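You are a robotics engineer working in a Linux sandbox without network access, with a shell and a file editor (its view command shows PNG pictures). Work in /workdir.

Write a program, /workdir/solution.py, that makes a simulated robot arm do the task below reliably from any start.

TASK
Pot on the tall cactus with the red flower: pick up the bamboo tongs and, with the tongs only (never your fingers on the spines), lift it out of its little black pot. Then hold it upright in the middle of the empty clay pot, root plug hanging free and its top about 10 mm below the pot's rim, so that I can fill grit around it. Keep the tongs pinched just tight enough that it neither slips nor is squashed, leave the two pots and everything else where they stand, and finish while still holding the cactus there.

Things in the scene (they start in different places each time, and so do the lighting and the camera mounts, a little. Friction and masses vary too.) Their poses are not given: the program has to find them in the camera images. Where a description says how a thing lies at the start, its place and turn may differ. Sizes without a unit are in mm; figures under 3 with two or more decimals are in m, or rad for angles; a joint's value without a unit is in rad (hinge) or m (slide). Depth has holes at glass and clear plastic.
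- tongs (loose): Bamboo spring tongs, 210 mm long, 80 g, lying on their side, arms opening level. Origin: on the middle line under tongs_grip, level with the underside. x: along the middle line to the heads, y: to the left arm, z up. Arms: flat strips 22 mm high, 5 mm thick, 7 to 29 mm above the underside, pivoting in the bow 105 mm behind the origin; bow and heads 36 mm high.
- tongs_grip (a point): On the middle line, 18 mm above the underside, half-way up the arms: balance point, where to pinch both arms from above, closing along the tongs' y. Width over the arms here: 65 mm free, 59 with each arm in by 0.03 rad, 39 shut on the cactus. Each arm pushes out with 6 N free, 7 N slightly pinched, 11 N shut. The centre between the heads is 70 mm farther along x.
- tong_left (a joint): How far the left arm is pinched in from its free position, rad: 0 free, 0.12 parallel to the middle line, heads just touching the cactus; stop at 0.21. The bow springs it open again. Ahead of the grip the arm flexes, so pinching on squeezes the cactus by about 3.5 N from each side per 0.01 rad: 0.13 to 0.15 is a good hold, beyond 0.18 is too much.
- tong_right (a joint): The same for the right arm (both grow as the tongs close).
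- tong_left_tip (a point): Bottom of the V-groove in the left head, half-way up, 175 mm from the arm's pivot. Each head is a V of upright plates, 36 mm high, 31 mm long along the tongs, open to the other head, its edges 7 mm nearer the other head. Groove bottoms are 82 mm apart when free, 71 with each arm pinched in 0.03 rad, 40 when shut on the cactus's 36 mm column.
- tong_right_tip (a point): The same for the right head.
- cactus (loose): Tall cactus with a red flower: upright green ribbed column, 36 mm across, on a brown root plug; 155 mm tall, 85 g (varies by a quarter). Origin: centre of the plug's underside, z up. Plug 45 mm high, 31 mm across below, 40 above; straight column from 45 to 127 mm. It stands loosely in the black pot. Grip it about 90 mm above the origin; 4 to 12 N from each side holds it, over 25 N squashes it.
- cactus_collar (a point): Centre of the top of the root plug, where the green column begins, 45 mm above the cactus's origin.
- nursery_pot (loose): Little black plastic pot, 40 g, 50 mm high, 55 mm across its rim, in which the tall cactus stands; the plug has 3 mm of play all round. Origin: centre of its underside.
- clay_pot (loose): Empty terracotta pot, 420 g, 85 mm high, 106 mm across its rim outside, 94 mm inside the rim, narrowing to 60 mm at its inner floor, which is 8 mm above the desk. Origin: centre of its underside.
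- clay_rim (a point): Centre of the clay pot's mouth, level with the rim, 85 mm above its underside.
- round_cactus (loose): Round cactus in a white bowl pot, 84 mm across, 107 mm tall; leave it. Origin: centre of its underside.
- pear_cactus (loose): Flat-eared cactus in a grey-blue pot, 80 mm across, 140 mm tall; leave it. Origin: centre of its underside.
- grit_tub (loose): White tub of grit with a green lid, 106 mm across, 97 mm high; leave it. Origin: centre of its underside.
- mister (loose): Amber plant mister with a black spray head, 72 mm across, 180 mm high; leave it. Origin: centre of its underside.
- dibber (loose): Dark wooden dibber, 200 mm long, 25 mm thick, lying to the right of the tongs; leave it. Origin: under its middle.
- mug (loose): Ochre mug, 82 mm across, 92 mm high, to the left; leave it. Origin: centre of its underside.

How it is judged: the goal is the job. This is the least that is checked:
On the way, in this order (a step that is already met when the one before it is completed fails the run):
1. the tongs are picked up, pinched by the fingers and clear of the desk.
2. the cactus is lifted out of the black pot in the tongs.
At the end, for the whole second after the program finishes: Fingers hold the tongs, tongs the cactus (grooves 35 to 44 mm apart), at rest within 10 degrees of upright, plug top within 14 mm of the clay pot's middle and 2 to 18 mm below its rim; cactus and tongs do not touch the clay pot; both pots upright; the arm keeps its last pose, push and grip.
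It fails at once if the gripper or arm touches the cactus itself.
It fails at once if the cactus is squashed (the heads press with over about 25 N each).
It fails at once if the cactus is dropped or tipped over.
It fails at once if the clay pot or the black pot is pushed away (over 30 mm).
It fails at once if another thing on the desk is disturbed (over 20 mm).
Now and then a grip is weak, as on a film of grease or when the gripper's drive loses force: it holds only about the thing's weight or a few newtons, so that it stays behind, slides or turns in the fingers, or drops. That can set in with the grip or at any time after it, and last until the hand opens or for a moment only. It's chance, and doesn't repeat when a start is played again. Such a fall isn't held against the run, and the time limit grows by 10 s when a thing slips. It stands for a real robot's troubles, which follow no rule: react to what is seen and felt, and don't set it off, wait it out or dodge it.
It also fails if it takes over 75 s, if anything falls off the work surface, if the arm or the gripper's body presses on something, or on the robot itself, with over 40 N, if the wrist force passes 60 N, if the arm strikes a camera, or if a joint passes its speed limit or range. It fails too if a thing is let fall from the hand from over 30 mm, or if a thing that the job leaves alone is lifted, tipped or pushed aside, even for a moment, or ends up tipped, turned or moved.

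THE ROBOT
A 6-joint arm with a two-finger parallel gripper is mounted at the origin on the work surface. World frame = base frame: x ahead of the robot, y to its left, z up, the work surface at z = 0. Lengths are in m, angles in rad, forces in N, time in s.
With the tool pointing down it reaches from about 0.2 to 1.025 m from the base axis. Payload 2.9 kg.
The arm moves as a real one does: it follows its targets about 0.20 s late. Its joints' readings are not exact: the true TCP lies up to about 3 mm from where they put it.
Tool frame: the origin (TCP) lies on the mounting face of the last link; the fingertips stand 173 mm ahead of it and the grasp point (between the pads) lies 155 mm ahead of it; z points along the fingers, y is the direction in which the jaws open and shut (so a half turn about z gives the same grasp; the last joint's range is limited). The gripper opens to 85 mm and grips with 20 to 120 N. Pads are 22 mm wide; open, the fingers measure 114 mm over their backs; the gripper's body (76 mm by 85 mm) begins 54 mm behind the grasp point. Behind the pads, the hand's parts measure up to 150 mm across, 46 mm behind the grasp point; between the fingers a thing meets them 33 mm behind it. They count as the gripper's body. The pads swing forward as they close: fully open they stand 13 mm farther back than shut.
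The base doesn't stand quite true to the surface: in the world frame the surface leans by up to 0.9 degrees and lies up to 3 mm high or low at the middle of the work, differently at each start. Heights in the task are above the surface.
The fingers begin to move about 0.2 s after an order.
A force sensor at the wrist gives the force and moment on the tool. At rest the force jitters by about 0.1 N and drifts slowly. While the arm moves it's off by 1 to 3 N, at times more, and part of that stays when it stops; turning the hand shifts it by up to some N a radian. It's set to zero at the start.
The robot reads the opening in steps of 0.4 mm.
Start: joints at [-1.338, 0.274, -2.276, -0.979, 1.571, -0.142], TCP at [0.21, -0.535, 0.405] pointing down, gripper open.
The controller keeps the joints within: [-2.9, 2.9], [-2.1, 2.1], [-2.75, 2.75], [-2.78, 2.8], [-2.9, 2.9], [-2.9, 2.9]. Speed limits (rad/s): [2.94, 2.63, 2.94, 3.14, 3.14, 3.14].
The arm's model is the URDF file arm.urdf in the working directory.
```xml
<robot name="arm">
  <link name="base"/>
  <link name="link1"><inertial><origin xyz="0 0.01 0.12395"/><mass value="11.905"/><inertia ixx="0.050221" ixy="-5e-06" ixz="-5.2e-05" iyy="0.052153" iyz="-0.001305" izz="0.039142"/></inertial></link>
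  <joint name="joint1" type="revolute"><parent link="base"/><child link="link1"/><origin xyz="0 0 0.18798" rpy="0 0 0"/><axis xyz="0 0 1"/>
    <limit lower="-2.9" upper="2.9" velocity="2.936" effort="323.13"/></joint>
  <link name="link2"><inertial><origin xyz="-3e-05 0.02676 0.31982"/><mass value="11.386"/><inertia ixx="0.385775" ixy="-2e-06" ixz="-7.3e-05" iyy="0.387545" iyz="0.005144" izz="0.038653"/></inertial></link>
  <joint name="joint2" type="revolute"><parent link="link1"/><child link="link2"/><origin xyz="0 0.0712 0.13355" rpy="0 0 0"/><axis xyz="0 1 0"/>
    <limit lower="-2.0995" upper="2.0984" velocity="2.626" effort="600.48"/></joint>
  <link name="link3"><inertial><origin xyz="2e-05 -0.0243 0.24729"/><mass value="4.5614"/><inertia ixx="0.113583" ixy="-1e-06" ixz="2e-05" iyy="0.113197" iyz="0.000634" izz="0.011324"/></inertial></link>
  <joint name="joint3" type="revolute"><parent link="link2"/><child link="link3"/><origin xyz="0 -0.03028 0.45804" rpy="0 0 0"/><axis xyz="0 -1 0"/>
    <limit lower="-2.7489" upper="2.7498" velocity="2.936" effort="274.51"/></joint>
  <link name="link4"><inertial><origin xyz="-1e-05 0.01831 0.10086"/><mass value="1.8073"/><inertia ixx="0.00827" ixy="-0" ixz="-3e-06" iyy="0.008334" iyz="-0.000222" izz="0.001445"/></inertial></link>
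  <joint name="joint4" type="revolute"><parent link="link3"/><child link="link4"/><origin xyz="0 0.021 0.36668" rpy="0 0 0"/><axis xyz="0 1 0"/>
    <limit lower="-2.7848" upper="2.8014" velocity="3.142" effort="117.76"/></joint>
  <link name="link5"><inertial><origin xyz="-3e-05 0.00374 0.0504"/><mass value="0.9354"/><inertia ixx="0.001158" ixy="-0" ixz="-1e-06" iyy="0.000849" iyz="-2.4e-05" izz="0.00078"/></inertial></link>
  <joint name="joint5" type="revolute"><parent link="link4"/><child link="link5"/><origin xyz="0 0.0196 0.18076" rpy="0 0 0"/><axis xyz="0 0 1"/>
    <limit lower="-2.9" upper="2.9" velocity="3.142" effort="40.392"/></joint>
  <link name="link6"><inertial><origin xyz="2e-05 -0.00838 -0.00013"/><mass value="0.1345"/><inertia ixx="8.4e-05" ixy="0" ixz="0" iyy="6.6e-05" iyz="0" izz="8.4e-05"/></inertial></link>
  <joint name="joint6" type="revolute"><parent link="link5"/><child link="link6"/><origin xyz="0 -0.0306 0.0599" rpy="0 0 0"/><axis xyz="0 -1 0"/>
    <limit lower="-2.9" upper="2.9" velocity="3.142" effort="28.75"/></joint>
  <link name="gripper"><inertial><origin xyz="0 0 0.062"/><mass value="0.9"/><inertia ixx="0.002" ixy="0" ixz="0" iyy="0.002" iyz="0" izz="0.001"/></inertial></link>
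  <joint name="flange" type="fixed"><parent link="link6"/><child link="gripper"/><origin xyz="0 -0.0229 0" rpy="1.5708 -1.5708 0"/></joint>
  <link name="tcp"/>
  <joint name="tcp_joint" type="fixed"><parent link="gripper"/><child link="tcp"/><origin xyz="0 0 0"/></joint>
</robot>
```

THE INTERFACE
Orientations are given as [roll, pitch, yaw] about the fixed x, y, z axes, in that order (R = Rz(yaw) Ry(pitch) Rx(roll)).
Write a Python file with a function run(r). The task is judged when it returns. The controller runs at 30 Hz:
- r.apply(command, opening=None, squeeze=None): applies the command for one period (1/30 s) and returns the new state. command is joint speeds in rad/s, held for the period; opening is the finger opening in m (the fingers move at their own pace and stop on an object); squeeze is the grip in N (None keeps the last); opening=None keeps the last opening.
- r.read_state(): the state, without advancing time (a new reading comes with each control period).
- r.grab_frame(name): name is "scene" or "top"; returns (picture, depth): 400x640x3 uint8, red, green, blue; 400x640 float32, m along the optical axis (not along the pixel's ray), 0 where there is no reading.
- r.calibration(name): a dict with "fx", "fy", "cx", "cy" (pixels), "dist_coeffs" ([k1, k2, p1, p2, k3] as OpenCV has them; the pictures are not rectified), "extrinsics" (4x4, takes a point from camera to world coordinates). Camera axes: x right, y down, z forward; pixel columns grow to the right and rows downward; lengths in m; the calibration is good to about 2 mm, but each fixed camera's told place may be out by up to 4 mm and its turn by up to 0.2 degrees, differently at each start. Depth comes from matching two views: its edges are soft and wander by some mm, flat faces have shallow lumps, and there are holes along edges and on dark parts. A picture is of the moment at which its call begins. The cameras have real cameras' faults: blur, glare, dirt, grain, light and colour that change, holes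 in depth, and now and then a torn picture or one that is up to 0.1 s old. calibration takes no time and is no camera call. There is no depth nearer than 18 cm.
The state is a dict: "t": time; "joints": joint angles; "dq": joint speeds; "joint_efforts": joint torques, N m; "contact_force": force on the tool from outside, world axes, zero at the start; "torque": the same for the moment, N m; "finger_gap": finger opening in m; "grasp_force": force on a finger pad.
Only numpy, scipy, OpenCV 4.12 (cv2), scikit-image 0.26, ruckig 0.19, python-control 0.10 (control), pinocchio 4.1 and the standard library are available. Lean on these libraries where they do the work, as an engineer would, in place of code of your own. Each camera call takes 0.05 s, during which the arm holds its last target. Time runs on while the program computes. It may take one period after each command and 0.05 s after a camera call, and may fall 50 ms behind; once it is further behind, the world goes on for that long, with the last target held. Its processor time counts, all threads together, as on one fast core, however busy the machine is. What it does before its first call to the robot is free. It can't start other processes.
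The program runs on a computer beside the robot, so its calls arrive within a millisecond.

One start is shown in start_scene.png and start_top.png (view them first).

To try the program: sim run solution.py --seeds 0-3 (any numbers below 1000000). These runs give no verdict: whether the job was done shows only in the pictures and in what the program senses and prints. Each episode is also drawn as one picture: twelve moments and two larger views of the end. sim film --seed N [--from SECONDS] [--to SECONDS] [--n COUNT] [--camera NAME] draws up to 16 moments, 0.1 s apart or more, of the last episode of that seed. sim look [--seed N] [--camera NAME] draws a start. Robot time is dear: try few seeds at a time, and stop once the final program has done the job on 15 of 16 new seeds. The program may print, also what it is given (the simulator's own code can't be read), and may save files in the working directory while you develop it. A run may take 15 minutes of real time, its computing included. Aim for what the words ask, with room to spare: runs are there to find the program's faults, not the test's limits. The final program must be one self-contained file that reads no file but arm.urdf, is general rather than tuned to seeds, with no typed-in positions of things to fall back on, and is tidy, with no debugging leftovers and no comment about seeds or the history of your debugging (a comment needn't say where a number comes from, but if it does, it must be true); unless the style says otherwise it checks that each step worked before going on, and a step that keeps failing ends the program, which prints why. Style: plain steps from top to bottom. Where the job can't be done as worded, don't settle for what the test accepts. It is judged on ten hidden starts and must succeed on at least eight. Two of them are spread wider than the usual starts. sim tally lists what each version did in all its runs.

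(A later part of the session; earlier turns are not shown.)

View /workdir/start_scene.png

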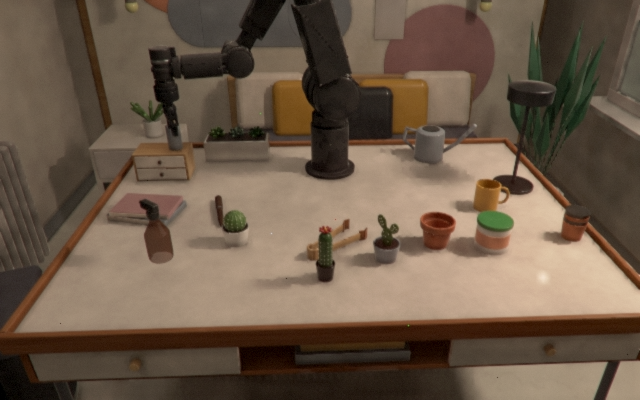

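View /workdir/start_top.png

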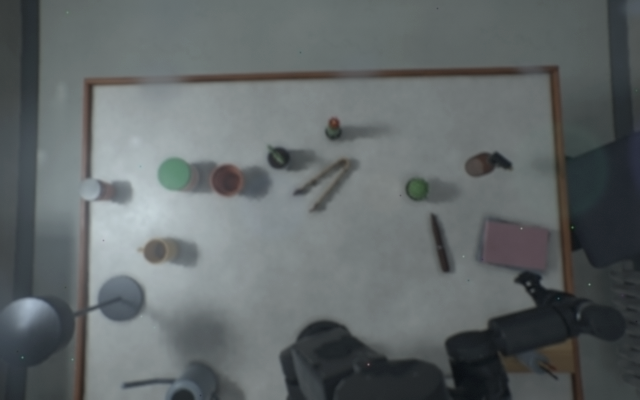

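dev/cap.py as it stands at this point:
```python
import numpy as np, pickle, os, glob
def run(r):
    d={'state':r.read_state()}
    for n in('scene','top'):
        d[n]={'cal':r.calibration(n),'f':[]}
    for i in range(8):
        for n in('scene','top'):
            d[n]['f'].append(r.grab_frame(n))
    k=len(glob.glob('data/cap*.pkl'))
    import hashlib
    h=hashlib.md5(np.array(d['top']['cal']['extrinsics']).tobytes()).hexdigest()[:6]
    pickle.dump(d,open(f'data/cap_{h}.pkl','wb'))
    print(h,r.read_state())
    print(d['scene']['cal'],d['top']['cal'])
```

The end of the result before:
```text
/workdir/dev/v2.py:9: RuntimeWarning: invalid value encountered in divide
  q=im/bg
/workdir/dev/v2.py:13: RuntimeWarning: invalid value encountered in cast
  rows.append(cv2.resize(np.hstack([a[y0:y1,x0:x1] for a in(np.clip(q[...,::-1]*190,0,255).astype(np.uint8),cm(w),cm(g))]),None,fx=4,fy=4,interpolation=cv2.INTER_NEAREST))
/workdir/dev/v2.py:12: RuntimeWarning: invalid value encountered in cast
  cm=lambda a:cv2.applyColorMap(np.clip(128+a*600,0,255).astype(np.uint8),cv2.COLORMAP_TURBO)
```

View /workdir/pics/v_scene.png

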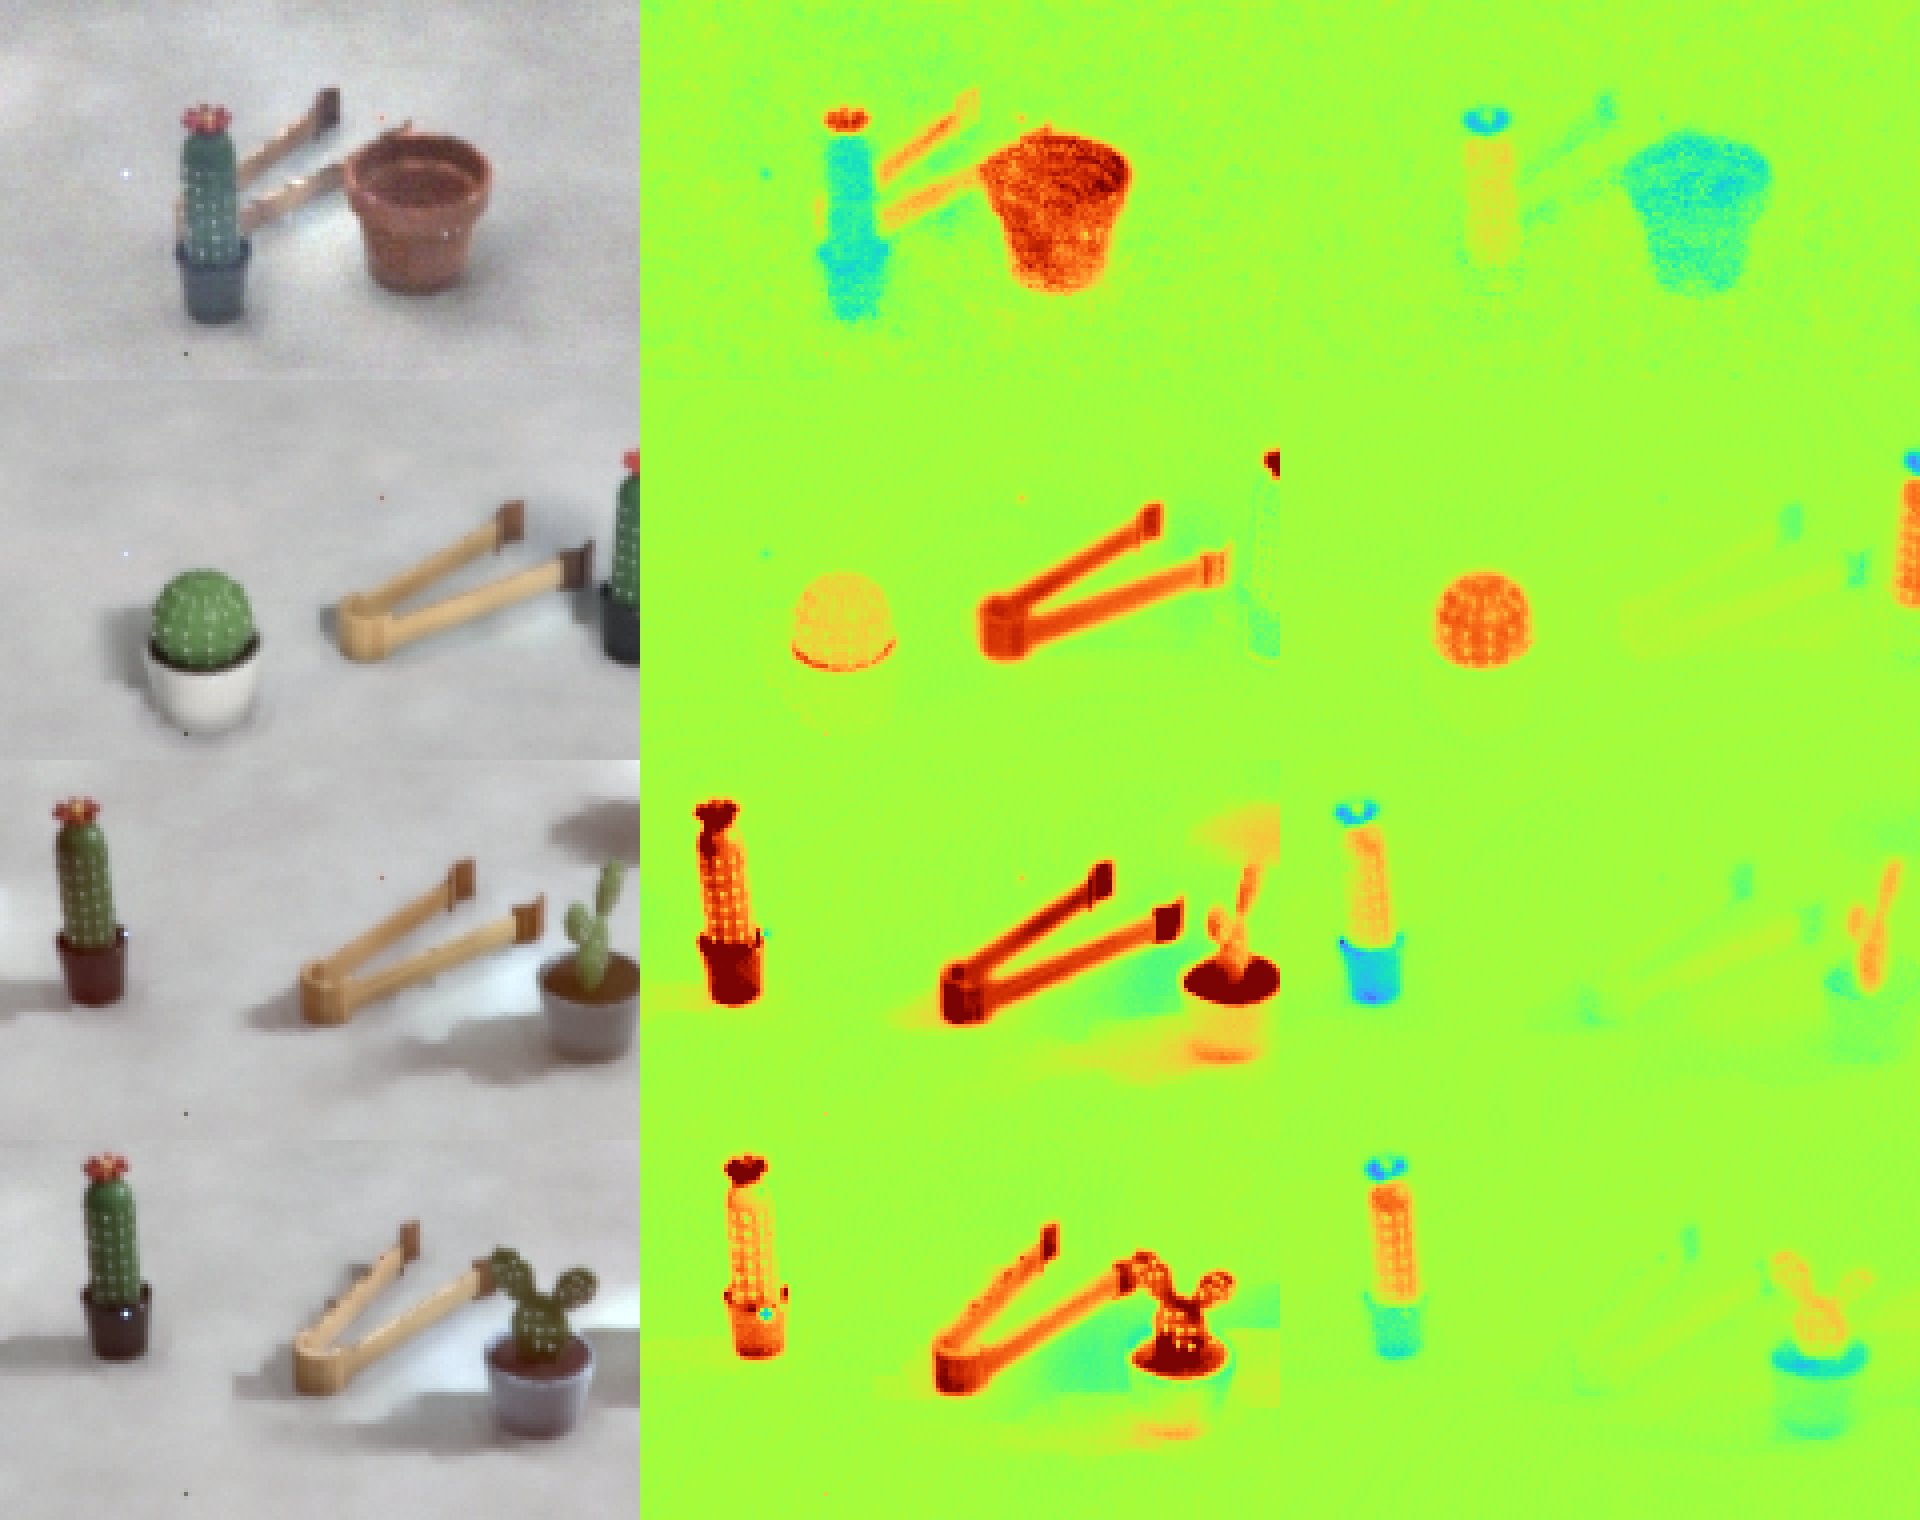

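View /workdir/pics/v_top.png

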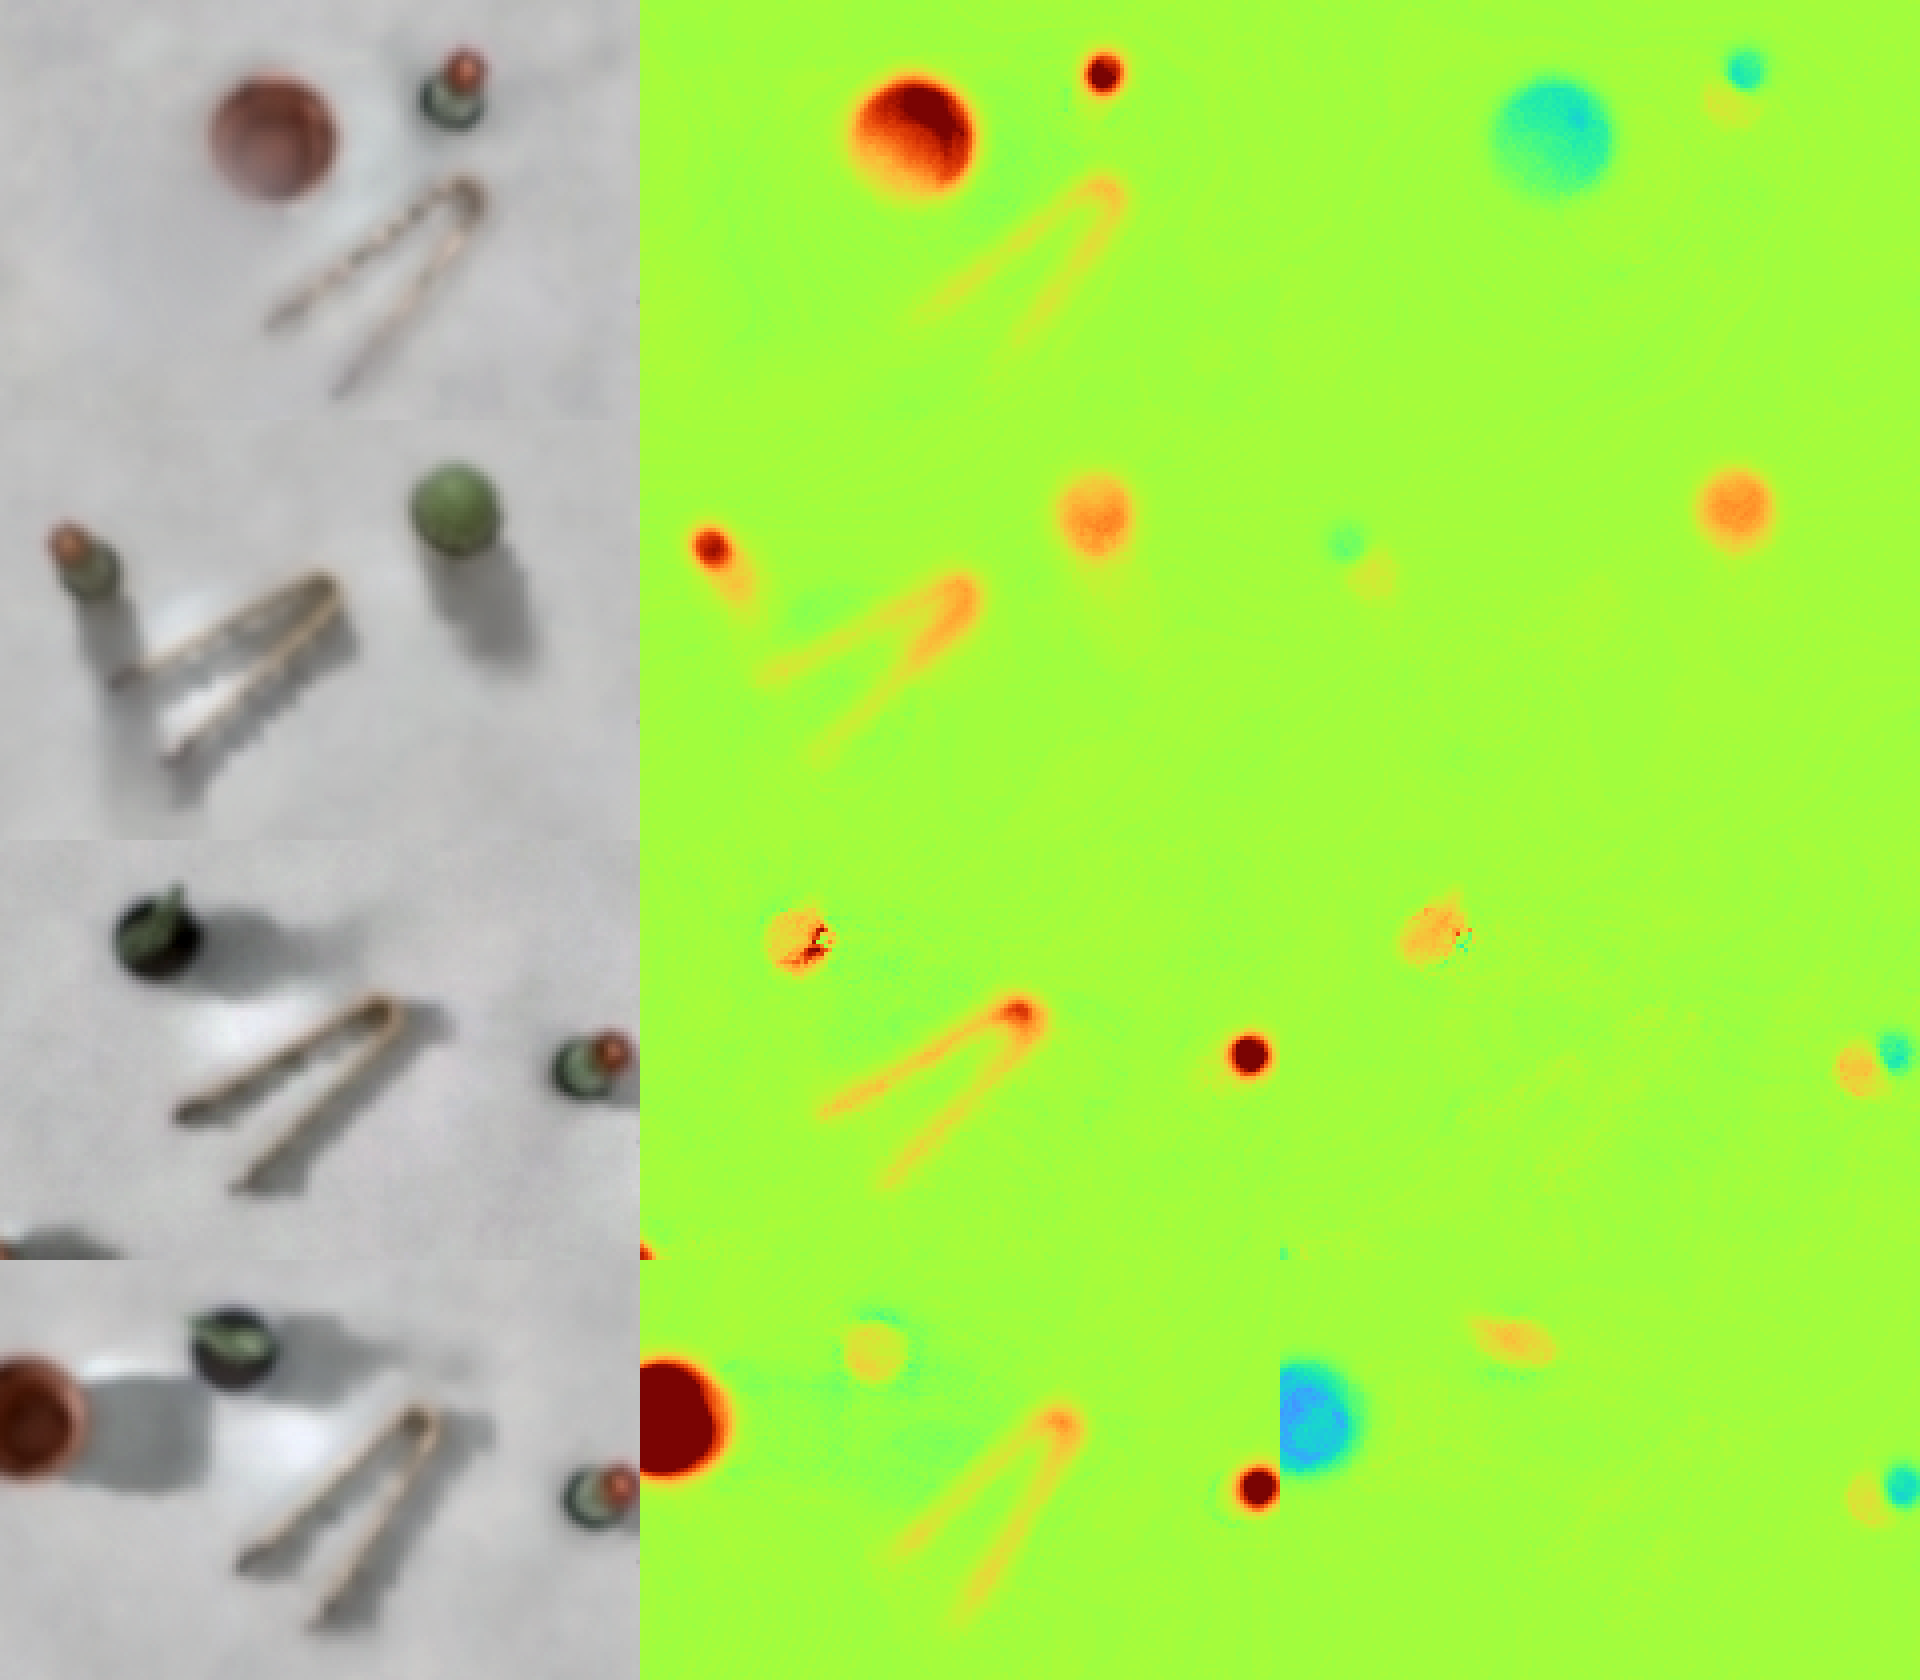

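```bash
cd /workdir; cat > dev/vis.py <<'E'
import cv2
import numpy as np
import pinocchio as pin
from scipy import ndimage
from scipy.optimize import least_squares
from scipy.spatial import cKDTree
from scipy.spatial.transform import Rotation

cv2.setNumThreads(1)

# Tongs, in a frame at tongs_grip.
TONGS_MID = 0.018
HEADS = np.array([0.070, 0.0, 0.0])
ARM_LEVER = 0.105
PARALLEL = 0.12
FREE_WIDTH = 0.065

# Cactus and pots.
POT_FLOOR = 0.004
COLLAR = 0.045
FLOWER = 0.150
RIM = 0.085


class Failure(Exception):
    """A step that cannot be completed."""


def pose(xyz=(0, 0, 0), yaw=0.0, pitch=0.0, roll=0.0):
    T = np.eye(4)
    T[:3, :3] = pin.rpy.rpyToMatrix(float(roll), float(pitch), float(yaw))
    T[:3, 3] = xyz
    return T


def moved(T, points):
    return np.asarray(points) @ T[:3, :3].T + T[:3, 3]


def heading(T):
    return np.arctan2(T[1, 0], T[0, 0])


# ---------------------------------------------------------------- shapes
# A shape is a list of (colour group, corner points of a convex part).

def ring(radius, z, n=20):
    a = np.linspace(0, 2 * np.pi, n, endpoint=False)
    return np.c_[radius * np.cos(a), radius * np.sin(a), np.full(n, z)]


def turned(*profile):
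    return np.vstack([ring(radius, z) for radius, z in profile])


def box(x, y, z):
    return np.array([[a, b, c] for a in x for b in y for c in z], float)


def plate(a, b, height, thickness=0.005):
    """An upright plate between two points in plan."""
    along = np.subtract(b, a)
    length = np.hypot(*along)
    corners = box((0, length), (-thickness / 2, thickness / 2), (-height / 2, height / 2))
    return moved(pose((*a, 0), np.arctan2(along[1], along[0])), corners)


def tongs_shape(pinch=0.0):
    """The tongs with each arm pinched in by the given angle."""
    bow = ring(0.0175, 0, 12)[3:10, :2] - (ARM_LEVER, 0)
    parts = [(0, plate(a, b, 0.036)) for a, b in zip(bow, bow[1:])]
    for side in (1, -1):
        arm = pose((-ARM_LEVER, side * 0.0175, 0), side * (PARALLEL - pinch))
        groove = (0.175, side * 0.004)
        parts.append((1 + (side < 0), moved(arm, plate((0, 0), (0.162, 0), 0.022))))
        for edge in (0.1595, 0.1905):
            parts.append((3, moved(arm, plate(groove, (edge, -side * 0.003), 0.036, 0.003))))
    return parts


COLUMN = turned((0.018, COLLAR), (0.018, 0.127), (0.0155, 0.136), (0.009, 0.143))
BLOSSOM = turned((0.006, 0.145), (0.015, 0.151), (0.015, 0.154))
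PLUG = turned((0.0155, 0), (0.020, COLLAR))
CACTUS = [(0, PLUG), (1, COLUMN), (2, BLOSSOM)]
POTTED_CACTUS = [(0, turned((0.020, -POT_FLOOR), (0.025, 0.042))),
                 (0, turned((0.0275, 0.042), (0.0275, 0.046))), (1, COLUMN), (2, BLOSSOM)]
CLAY_POT = [(0, turned((0.035, 0), (0.048, 0.068))), (0, turned((0.052, 0.068), (0.053, RIM))),
            (1, ring(0.047, RIM))]


# ---------------------------------------------------------------- cameras

class Camera:
    def __init__(self, robot, name, blur):
        c = robot.calibration(name)
        self.robot, self.name, self.blur = robot, name, blur
        self.K = np.array([[c["fx"], 0, c["cx"]], [0, c["fy"], c["cy"]], [0, 0, 1]])
        self.distortion = np.array(c["dist_coeffs"], float)
        self.T = np.array(c["extrinsics"], float)
        pixels = np.dstack(np.meshgrid(np.arange(640.0), np.arange(400.0))).reshape(-1, 1, 2)
        rays = cv2.undistortPoints(pixels, self.K, self.distortion).reshape(400, 640, 2)
        self.rays = (np.dstack([rays, np.ones((400, 640))]) @ self.T[:3, :3].T).astype(np.float32)

    def depth_of(self, points):
        return (points - self.T[:3, 3]) @ self.T[:3, 2]

    def project(self, points):
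        p = (points - self.T[:3, 3]) @ self.T[:3, :3]
        xy = p[..., :2] / p[..., 2:]
        r2 = (xy ** 2).sum(-1, keepdims=True)
        k1, k2, _, _, k3 = self.distortion
        return xy * (1 + r2 * (k1 + r2 * (k2 + r2 * k3))) * self.K.diagonal()[:2] + self.K[:2, 2]

    def sample(self, image, points):
        """The image's values where a grid of world points is seen."""
        return cv2.remap(image, self.project(points).astype(np.float32), None, cv2.INTER_LINEAR)


class View:
    """A few frames of one camera, merged: 3D points, and colour relative to the desk's."""

    def __init__(self, camera, count):
        frames = [camera.robot.grab_frame(camera.name) for _ in range(count)]
        pictures = np.array([f[0] for f in frames])
        depths = np.array([f[1] for f in frames])
        # Leaving out each pixel's extremes removes a torn or stale frame.
        picture = (pictures.sum(0, np.float32) - pictures.max(0) - pictures.min(0)) / (count - 2)
        readings = (depths > 0).sum(0, np.float32)
        self.camera = camera
        self.valid = readings >= count / 3
        self.depth = np.where(self.valid, depths.sum(0) / np.maximum(readings, 1), 0)
        self.points = camera.rays * self.depth[..., None] + camera.T[:3, 3].astype(np.float32)
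        self.on_desk = self.valid & (np.abs(self.points[..., 2]) < 0.02)

        weight = self.on_desk[::8, ::8].astype(np.float32) + 1e-4
        desk = cv2.GaussianBlur(picture[::8, ::8] * weight[..., None], None, 4)
        desk /= cv2.GaussianBlur(weight, None, 4)[..., None]
        red, green, blue = cv2.split(picture / (cv2.resize(desk, (640, 400)) + 1))
        self.light = (red + green + blue) / 3
        self.warm = (red - blue) / (self.light + 0.5)
        self.green = (green - (red + blue) / 2) / (self.light + 0.5)
        self.red = (red - green) / (self.light + 0.5)


def fit_desk(view):
    """The desk's plane z = a x + b y + c, as (a, b, c)."""
    p = view.points[view.on_desk][::7].astype(float)
    p = p[(np.hypot(p[:, 0], p[:, 1]) < 0.85) & (p[:, 0] > 0.2)]
    A, keep = np.c_[p[:, :2], np.ones(len(p))], np.ones(len(p), bool)
    for limit in (0.010, 0.007, 0.005, 0.005):
        plane = np.linalg.lstsq(A[keep], p[keep, 2], rcond=None)[0]
        keep = np.abs(A @ plane - p[:, 2]) < limit
    return plane


def height_over(plane, points):
    return points[..., 2] - points[..., 0] * plane[0] - points[..., 1] * plane[1] - plane[2]


def on_plane(plane, xy, height=0.0):
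    xy = np.asarray(xy, float)
    return np.concatenate([xy, (xy @ plane[:2] + plane[2] + height)[..., None]], -1)


# ---------------------------------------------------------------- coarse search

CELL = 0.004
GRID = np.stack(np.meshgrid(np.arange(0.15, 0.95, CELL), np.arange(-0.62, 0.62, CELL), indexing="ij"), -1)


def stencil(points_xy, size):
    """A kernel that averages a plan map over the given offsets."""
    kernel = np.zeros((2 * size + 1, 2 * size + 1), np.float32)
    np.add.at(kernel, tuple(np.round(points_xy / CELL).astype(int).T + size), 1 / len(points_xy))
    return kernel


def ring_mean(plan, radius):
    return cv2.filter2D(plan, -1, stencil(ring(radius, 0, 48)[:, :2], int(radius / CELL) + 1))


def peak(score):
    index = np.unravel_index(np.argmax(score), score.shape)
    return score[index], GRID[index]


def search_cactus(top, scene, desk):
    """Where something tall has a red top in both views and a green stem below it."""
    flower, stem = on_plane(desk, GRID, POT_FLOOR + FLOWER), on_plane(desk, GRID, 0.11)
    height = np.where(top.valid, height_over(desk, top.points), 0).astype(np.float32)
    height = top.camera.sample(cv2.dilate(height, np.ones((5, 5))), flower)
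    red_above = top.camera.sample(cv2.GaussianBlur(top.red, None, 1), flower)
    red_ahead = scene.camera.sample(cv2.dilate(cv2.GaussianBlur(scene.red, None, 1), np.ones((5, 5))), flower)
    green = scene.camera.sample(cv2.GaussianBlur(scene.green, None, 2), stem)
    score = red_above.clip(0) * (red_ahead / 0.1).clip(0.1, 1) * (green / 0.03).clip(0.1, 1)
    return peak(score * ((height > 0.115) & (height < 0.2)))


def search_clay_pot(top, desk):
    """Where a hollow red ring of the rim's size stands."""
    rim = on_plane(desk, GRID, RIM)
    height = np.where(top.valid, height_over(desk, top.points), 0.04).astype(np.float32)
    height, red = top.camera.sample(height, rim), top.camera.sample(top.red, rim)
    wall = ((height > 0.035) & (height < 0.11)) * (red / 0.25).clip(0, 1)
    hollow = ring_mean((height < 0.06).astype(np.float32), 0.012)
    return peak((ring_mean(wall, 0.045) - 0.5 * ring_mean(wall, 0.064)) * hollow)


def search_tongs(top, desk):
    """Where two low, warm-coloured ridges make the tongs' V: (score, place, yaw)."""
    level = on_plane(desk, GRID, TONGS_MID)
    height = top.camera.sample(np.where(top.valid, height_over(desk, top.points), 0).astype(np.float32), level)
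    warm = top.camera.sample(top.warm, level)
    ridge = 0
    for plan, full in ((height, 0.010), (warm, 0.06)):
        plan = cv2.morphologyEx(cv2.GaussianBlur(plan, None, 1), cv2.MORPH_TOPHAT, np.ones((9, 9)))
        ridge = ridge + (plan / full).clip(0, 1) / 2
    ridge *= cv2.dilate(height, np.ones((3, 3))) < 0.045
    x = np.linspace(-0.115, 0.080, 40)
    y = 0.0175 + PARALLEL * (x + ARM_LEVER)
    arms = np.r_[np.c_[x, y], np.c_[x, -y]]
    beside = np.r_[np.c_[x, y + 0.02], np.c_[x, -y - 0.02], np.c_[x, 0 * y][15:]]
    found = []
    for yaw in np.radians(np.arange(0, 360, 5)):
        turn = pose(yaw=yaw)[:2, :2].T
        kernel = stencil(arms @ turn, 32) - stencil(beside @ turn, 32)
        found.append((*peak(cv2.filter2D(ridge, -1, kernel)), yaw))
    return max(found, key=lambda f: f[0])


# ---------------------------------------------------------------- silhouette fit

class Patch:
    """The part of a view around a shape, to be compared with drawings of that shape."""
    FINE = 4

    def __init__(self, view, shape, T, ignore, light, backdrop=None, margin=12):
        self.camera = view.camera
        self.points = np.vstack([p for _, p in shape])
        self.splits = np.cumsum([len(p) for _, p in shape])[:-1]
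        self.groups = [g for g, _ in shape]
        world = moved(T, self.points)
        pixels = self.camera.project(world)
        self.corner = np.clip(pixels.min(0).astype(int) - margin, 0, (630, 390))
        end = np.clip(pixels.max(0).astype(int) + margin, self.corner + 8, (640, 400))
        self.size = tuple(end - self.corner)
        self.window = window = np.s_[self.corner[1]:end[1], self.corner[0]:end[0]]
        self.order = np.argsort([-self.camera.depth_of(p.mean(0)) for p in np.split(world, self.splits)])
        near = ndimage.distance_transform_edt(self.draw(T, 0.5).sum(-1) < 0.3) < margin
        self.used = near & ~ignore[window]

        def colours(v):
            return np.dstack([v.warm[window], v.green[window], light * (v.light[window] - 1)])
        self.colours = colours(view)
        self.backdrop = np.zeros_like(self.colours)
        if backdrop:
            self.backdrop = colours(backdrop[0]) * backdrop[1][window][..., None]

    def draw(self, T, blur):
        """How much of each pixel each colour group covers."""
        pixels = (self.camera.project(moved(T, self.points)) - self.corner + 0.5) * self.FINE - 0.5
        parts = np.split(np.round(pixels * 16).astype(np.int32), self.splits)
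        layers = []
        canvas = np.zeros((self.size[1] * self.FINE, self.size[0] * self.FINE), np.uint8)
        for i in self.order:
            cv2.fillConvexPoly(canvas, cv2.convexHull(parts[i]), self.groups[i] + 1, shift=4)
        for group in set(self.groups):
            layers.append(cv2.resize(cv2.compare(canvas, group + 1, cv2.CMP_EQ), self.size, interpolation=cv2.INTER_AREA))
        return cv2.GaussianBlur(np.dstack(layers).astype(np.float32) / 255, None, blur)

    def misfit(self, T, soften):
        """What is left of the picture once each group is given its best colour."""
        cover = self.draw(T, np.hypot(self.camera.blur, soften))[self.used]
        seen, behind = (cv2.GaussianBlur(c, None, soften)[self.used] for c in (self.colours, self.backdrop))
        seen = seen - behind * (1 - cover.sum(1, keepdims=True))
        A = np.c_[cover, np.ones(len(cover))]
        return seen - A @ np.linalg.solve(A.T @ A + 0.1 * np.eye(A.shape[1]), A.T @ seen)

    def match(self, T):
        """The share of the picture's variation that the shape explains."""
        seen = cv2.GaussianBlur(self.colours - self.backdrop, None, 1)[self.used]
        if len(seen) < 30:
            return 0.0
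        return 1 - (self.misfit(T, 1) ** 2).sum() / ((seen - seen.mean(0)) ** 2).sum()


def fit_pose(patches, T, spread):
    """Adjust T to the patches. spread: how far off it may be in its own x, y, z, yaw, pitch, roll."""
    spread = np.array(spread, float)
    free = spread > 0
    step = np.array([0.0015] * 3 + [0.02] * 3)[free]

    def adjusted(x):
        change = np.zeros(6)
        change[free] = x * step
        return T @ pose(change[:3], *change[3:])

    x = np.zeros(free.sum())
    for soften in (2.5, 0.5):
        # Neighbouring pixels err together, so each counts for much less than one measurement.
        noise = [6 * np.sqrt(np.mean(p.misfit(adjusted(x), soften) ** 2)) + 0.01 for p in patches]

        def residual(x):
            return np.concatenate([p.misfit(adjusted(x), soften).ravel() / n for p, n in zip(patches, noise)]
                                  + [x * step / spread[free]])

        def jacobian(x):
            return np.array([residual(x + d / 2) - residual(x - d / 2) for d in np.eye(len(x))]).T

        x = least_squares(lambda d: residual(x + d), 0 * x, lambda d: jacobian(x + d), method="lm", x_scale=1.0,
                          ftol=2e-3, max_nfev=7).x + x
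    return adjusted(x)


def clutter(view, desk, shape, T):
    """Pixels that show standing things other than the shape."""
    standing = view.valid & (height_over(desk, view.points) > 0.035)
    own = moved(T, np.vstack([np.linspace(p.mean(0), p, 3).reshape(-1, 3) for _, p in shape]))
    distance = cKDTree(own[:, :2]).query(view.points[standing][:, :2], distance_upper_bound=0.035)[0]
    standing[standing] = distance > 0.035
    standing = cv2.morphologyEx(standing.astype(np.uint8), cv2.MORPH_OPEN, np.ones((4, 4)))
    return cv2.dilate(standing, np.ones((7, 7))) > 0
E
cat > dev/t1.py <<'E'
import sys,pickle,glob,time;sys.path.insert(0,'dev')
from vis import *
class Fake:
    def __init__(s,d):s.d=d;s.i={'scene':0,'top':0}
    def calibration(s,n):return s.d[n]['cal']
    def grab_frame(s,n):s.i[n]+=1;return s.d[n]['f'][(s.i[n]-1)%8]
def show(p,T,view):
    im=np.clip(128+np.dstack([view.light[p.window]*150-100,view.green[p.window]*400,view.warm[p.window]*400]),0,255).astype(np.uint8)
    im[~p.used]//=2
    im=cv2.resize(im,None,fx=4,fy=4,interpolation=cv2.INTER_NEAREST)
    px=(p.camera.project(moved(T,p.points))-p.corner+.5)*4-.5
    for q in np.split(px,p.splits): cv2.polylines(im,[cv2.convexHull(np.round(q).astype(np.int32))],True,(255,255,255),1)
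    o=np.zeros((340,360,3),np.uint8);h,w=im.shape[:2];o[:min(h,340),:min(w,360)]=im[:340,:360];return o
np.set_printoptions(precision=1,suppress=True)
if __name__=='__main__':
  rows=[]
  for h in ['3c7118','ffddc0','54077f','a6e580']:
    r=Fake(pickle.load(open(f'data/cap_{h}.pkl','rb')))
    cams=[Camera(r,'top',1.7),Camera(r,'scene',.8)]
    t=time.time();top,scene=V=[View(c,8) for c in cams]
    desk=fit_desk(top);print(h,desk*1000,fit_desk(scene)*1000,time.time()-t)
    c=search_cactus(top,scene,desk);p=search_clay_pot(top,desk);g=search_tongs(top,desk);print(c[0],p[0],g[0],time.time()-t)
    row=[]
    for nm,sh,T,sp,li in(('cac',POTTED_CACTUS,pose(on_plane(desk,c[1],POT_FLOOR)),[.02,.02,0,0,0,0],.3),('pot',CLAY_POT,pose(on_plane(desk,p[1])),[.02,.02,0,0,0,0],.2),('tng',tongs_shape(),pose(on_plane(desk,g[1],TONGS_MID),g[2]),[.02,.02,0,.2,0,0],0.05)):
        out=[]
        for v in V:
            P=Patch(v,sh,T,clutter(v,desk,sh,T),li);F=fit_pose([P],T,sp);out.append(F)
            row.append(show(P,F,v));print(' ',nm,v.camera.name,(F[:3,3]-T[:3,3])*1000,round(np.degrees(heading(F)),1),round(P.match(F),2),end='')
        print('  diff',(out[1]-out[0])[:3,3]*1000,T[:3,3]*1000)
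    print(time.time()-t);rows.append(np.hstack(row))
  cv2.imwrite('pics/f.png',np.vstack(rows))
E
OMP_NUM_THREADS=1 python3 dev/t1.py
```

View /workdir/pics/f.png

```text
3c7118 [-0.5 10.2  3.9] [-3.2  8.9 14.9] 0.18223810195922852
0.29524565 0.5704356 0.7111426 1.8114264011383057
  cac top [ 0.5 -2.   0. ] 0.0 0.94  cac scene [-10.7  -3.2   0. ] 0.0 0.76  diff [-11.2  -1.2   0. ] [ 674.  -120.     6.4]
  pot top [ 9.4 -3.9  0. ] 0.0 0.92  pot scene [-10.5   0.1   0. ] 0.0 0.9  diff [-19.8   4.    0. ] [634.   24.    3.8]
  tng top [-9.4  6.   0. ] 135.2 0.82  tng scene [-28.6   7.9   0. ] 136.2 0.87  diff [-19.2   1.9   0. ] [530.  -60.   21.1]
2.937256336212158
ffddc0 [-14.7   1.9  11.3] [-14.2  -1.3  11.5] 0.1748039722442627
0.1916328 0.76920074 0.80021685 1.8049230575561523
  cac top [-1.8  1.5  0. ] 0.0 0.83  cac scene [19.2 -7.2  0. ] 0.0 0.8  diff [21.  -8.7  0. ] [638.  184.    6.3]
  pot top [-2.2  0.1  0. ] 0.0 0.93  pot scene [17.5 -9.3  0. ] 0.0 0.83  diff [19.8 -9.3  0. ] [366.  364.    6.6]
  tng top [-8.5 11.8  0. ] 123.7 0.71  tng scene [10. -4.  0.] 125.2 0.97  diff [ 18.5 -15.8   0. ] [562.   80.   21.2]
3.0335378646850586
54077f [ 4.5 10.4  1.5] [ 1.4 14.7 -4.4] 0.0489046573638916
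0.29252076 0.89750594 0.87035453 1.6953179836273193
  cac top [2.5 2.8 0. ] 0.0 0.91  cac scene [13.2  6.6  0. ] 0.0 0.93  diff [10.7  3.7  0. ] [ 570.  -236.     5.7]
  pot top [ 2.5 -0.6  0. ] 0.0 0.95  pot scene [8.8 2.3 0. ] 0.0 0.94  diff [6.3 2.9 0. ] [394.  288.    6.3]
  tng top [-5.5  4.6  0. ] 128.7 0.84  tng scene [4.7 4.3 0. ] 129.3 0.96  diff [10.2 -0.3  0. ] [554.   20.   22.2]
2.9041430950164795
a6e580 [14.9  1.7 -7. ] [14.9  2.7 -8.4] 0.059317588806152344
0.3328082 0.8185188 0.79157543 1.6862421035766602
  cac top [ 3.5 -0.3  0. ] 0.0 0.9  cac scene [15.9  0.6  0. ] 0.0 0.92  diff [12.5  0.8  0. ] [ 542.  -212.     4.7]
  pot top [0.5 1.5 0. ] 0.0 0.96  pot scene [11.2  1.3  0. ] 0.0 0.94  diff [10.7 -0.3  0. ] [598.  256.    2.3]
  tng top [-9.9  5.6  0. ] 141.4 0.83  tng scene [2.2 3.2 0. ] 141.1 0.97  diff [12.1 -2.4  0. ] [530.    0.   18.9]
2.7726690769195557
```

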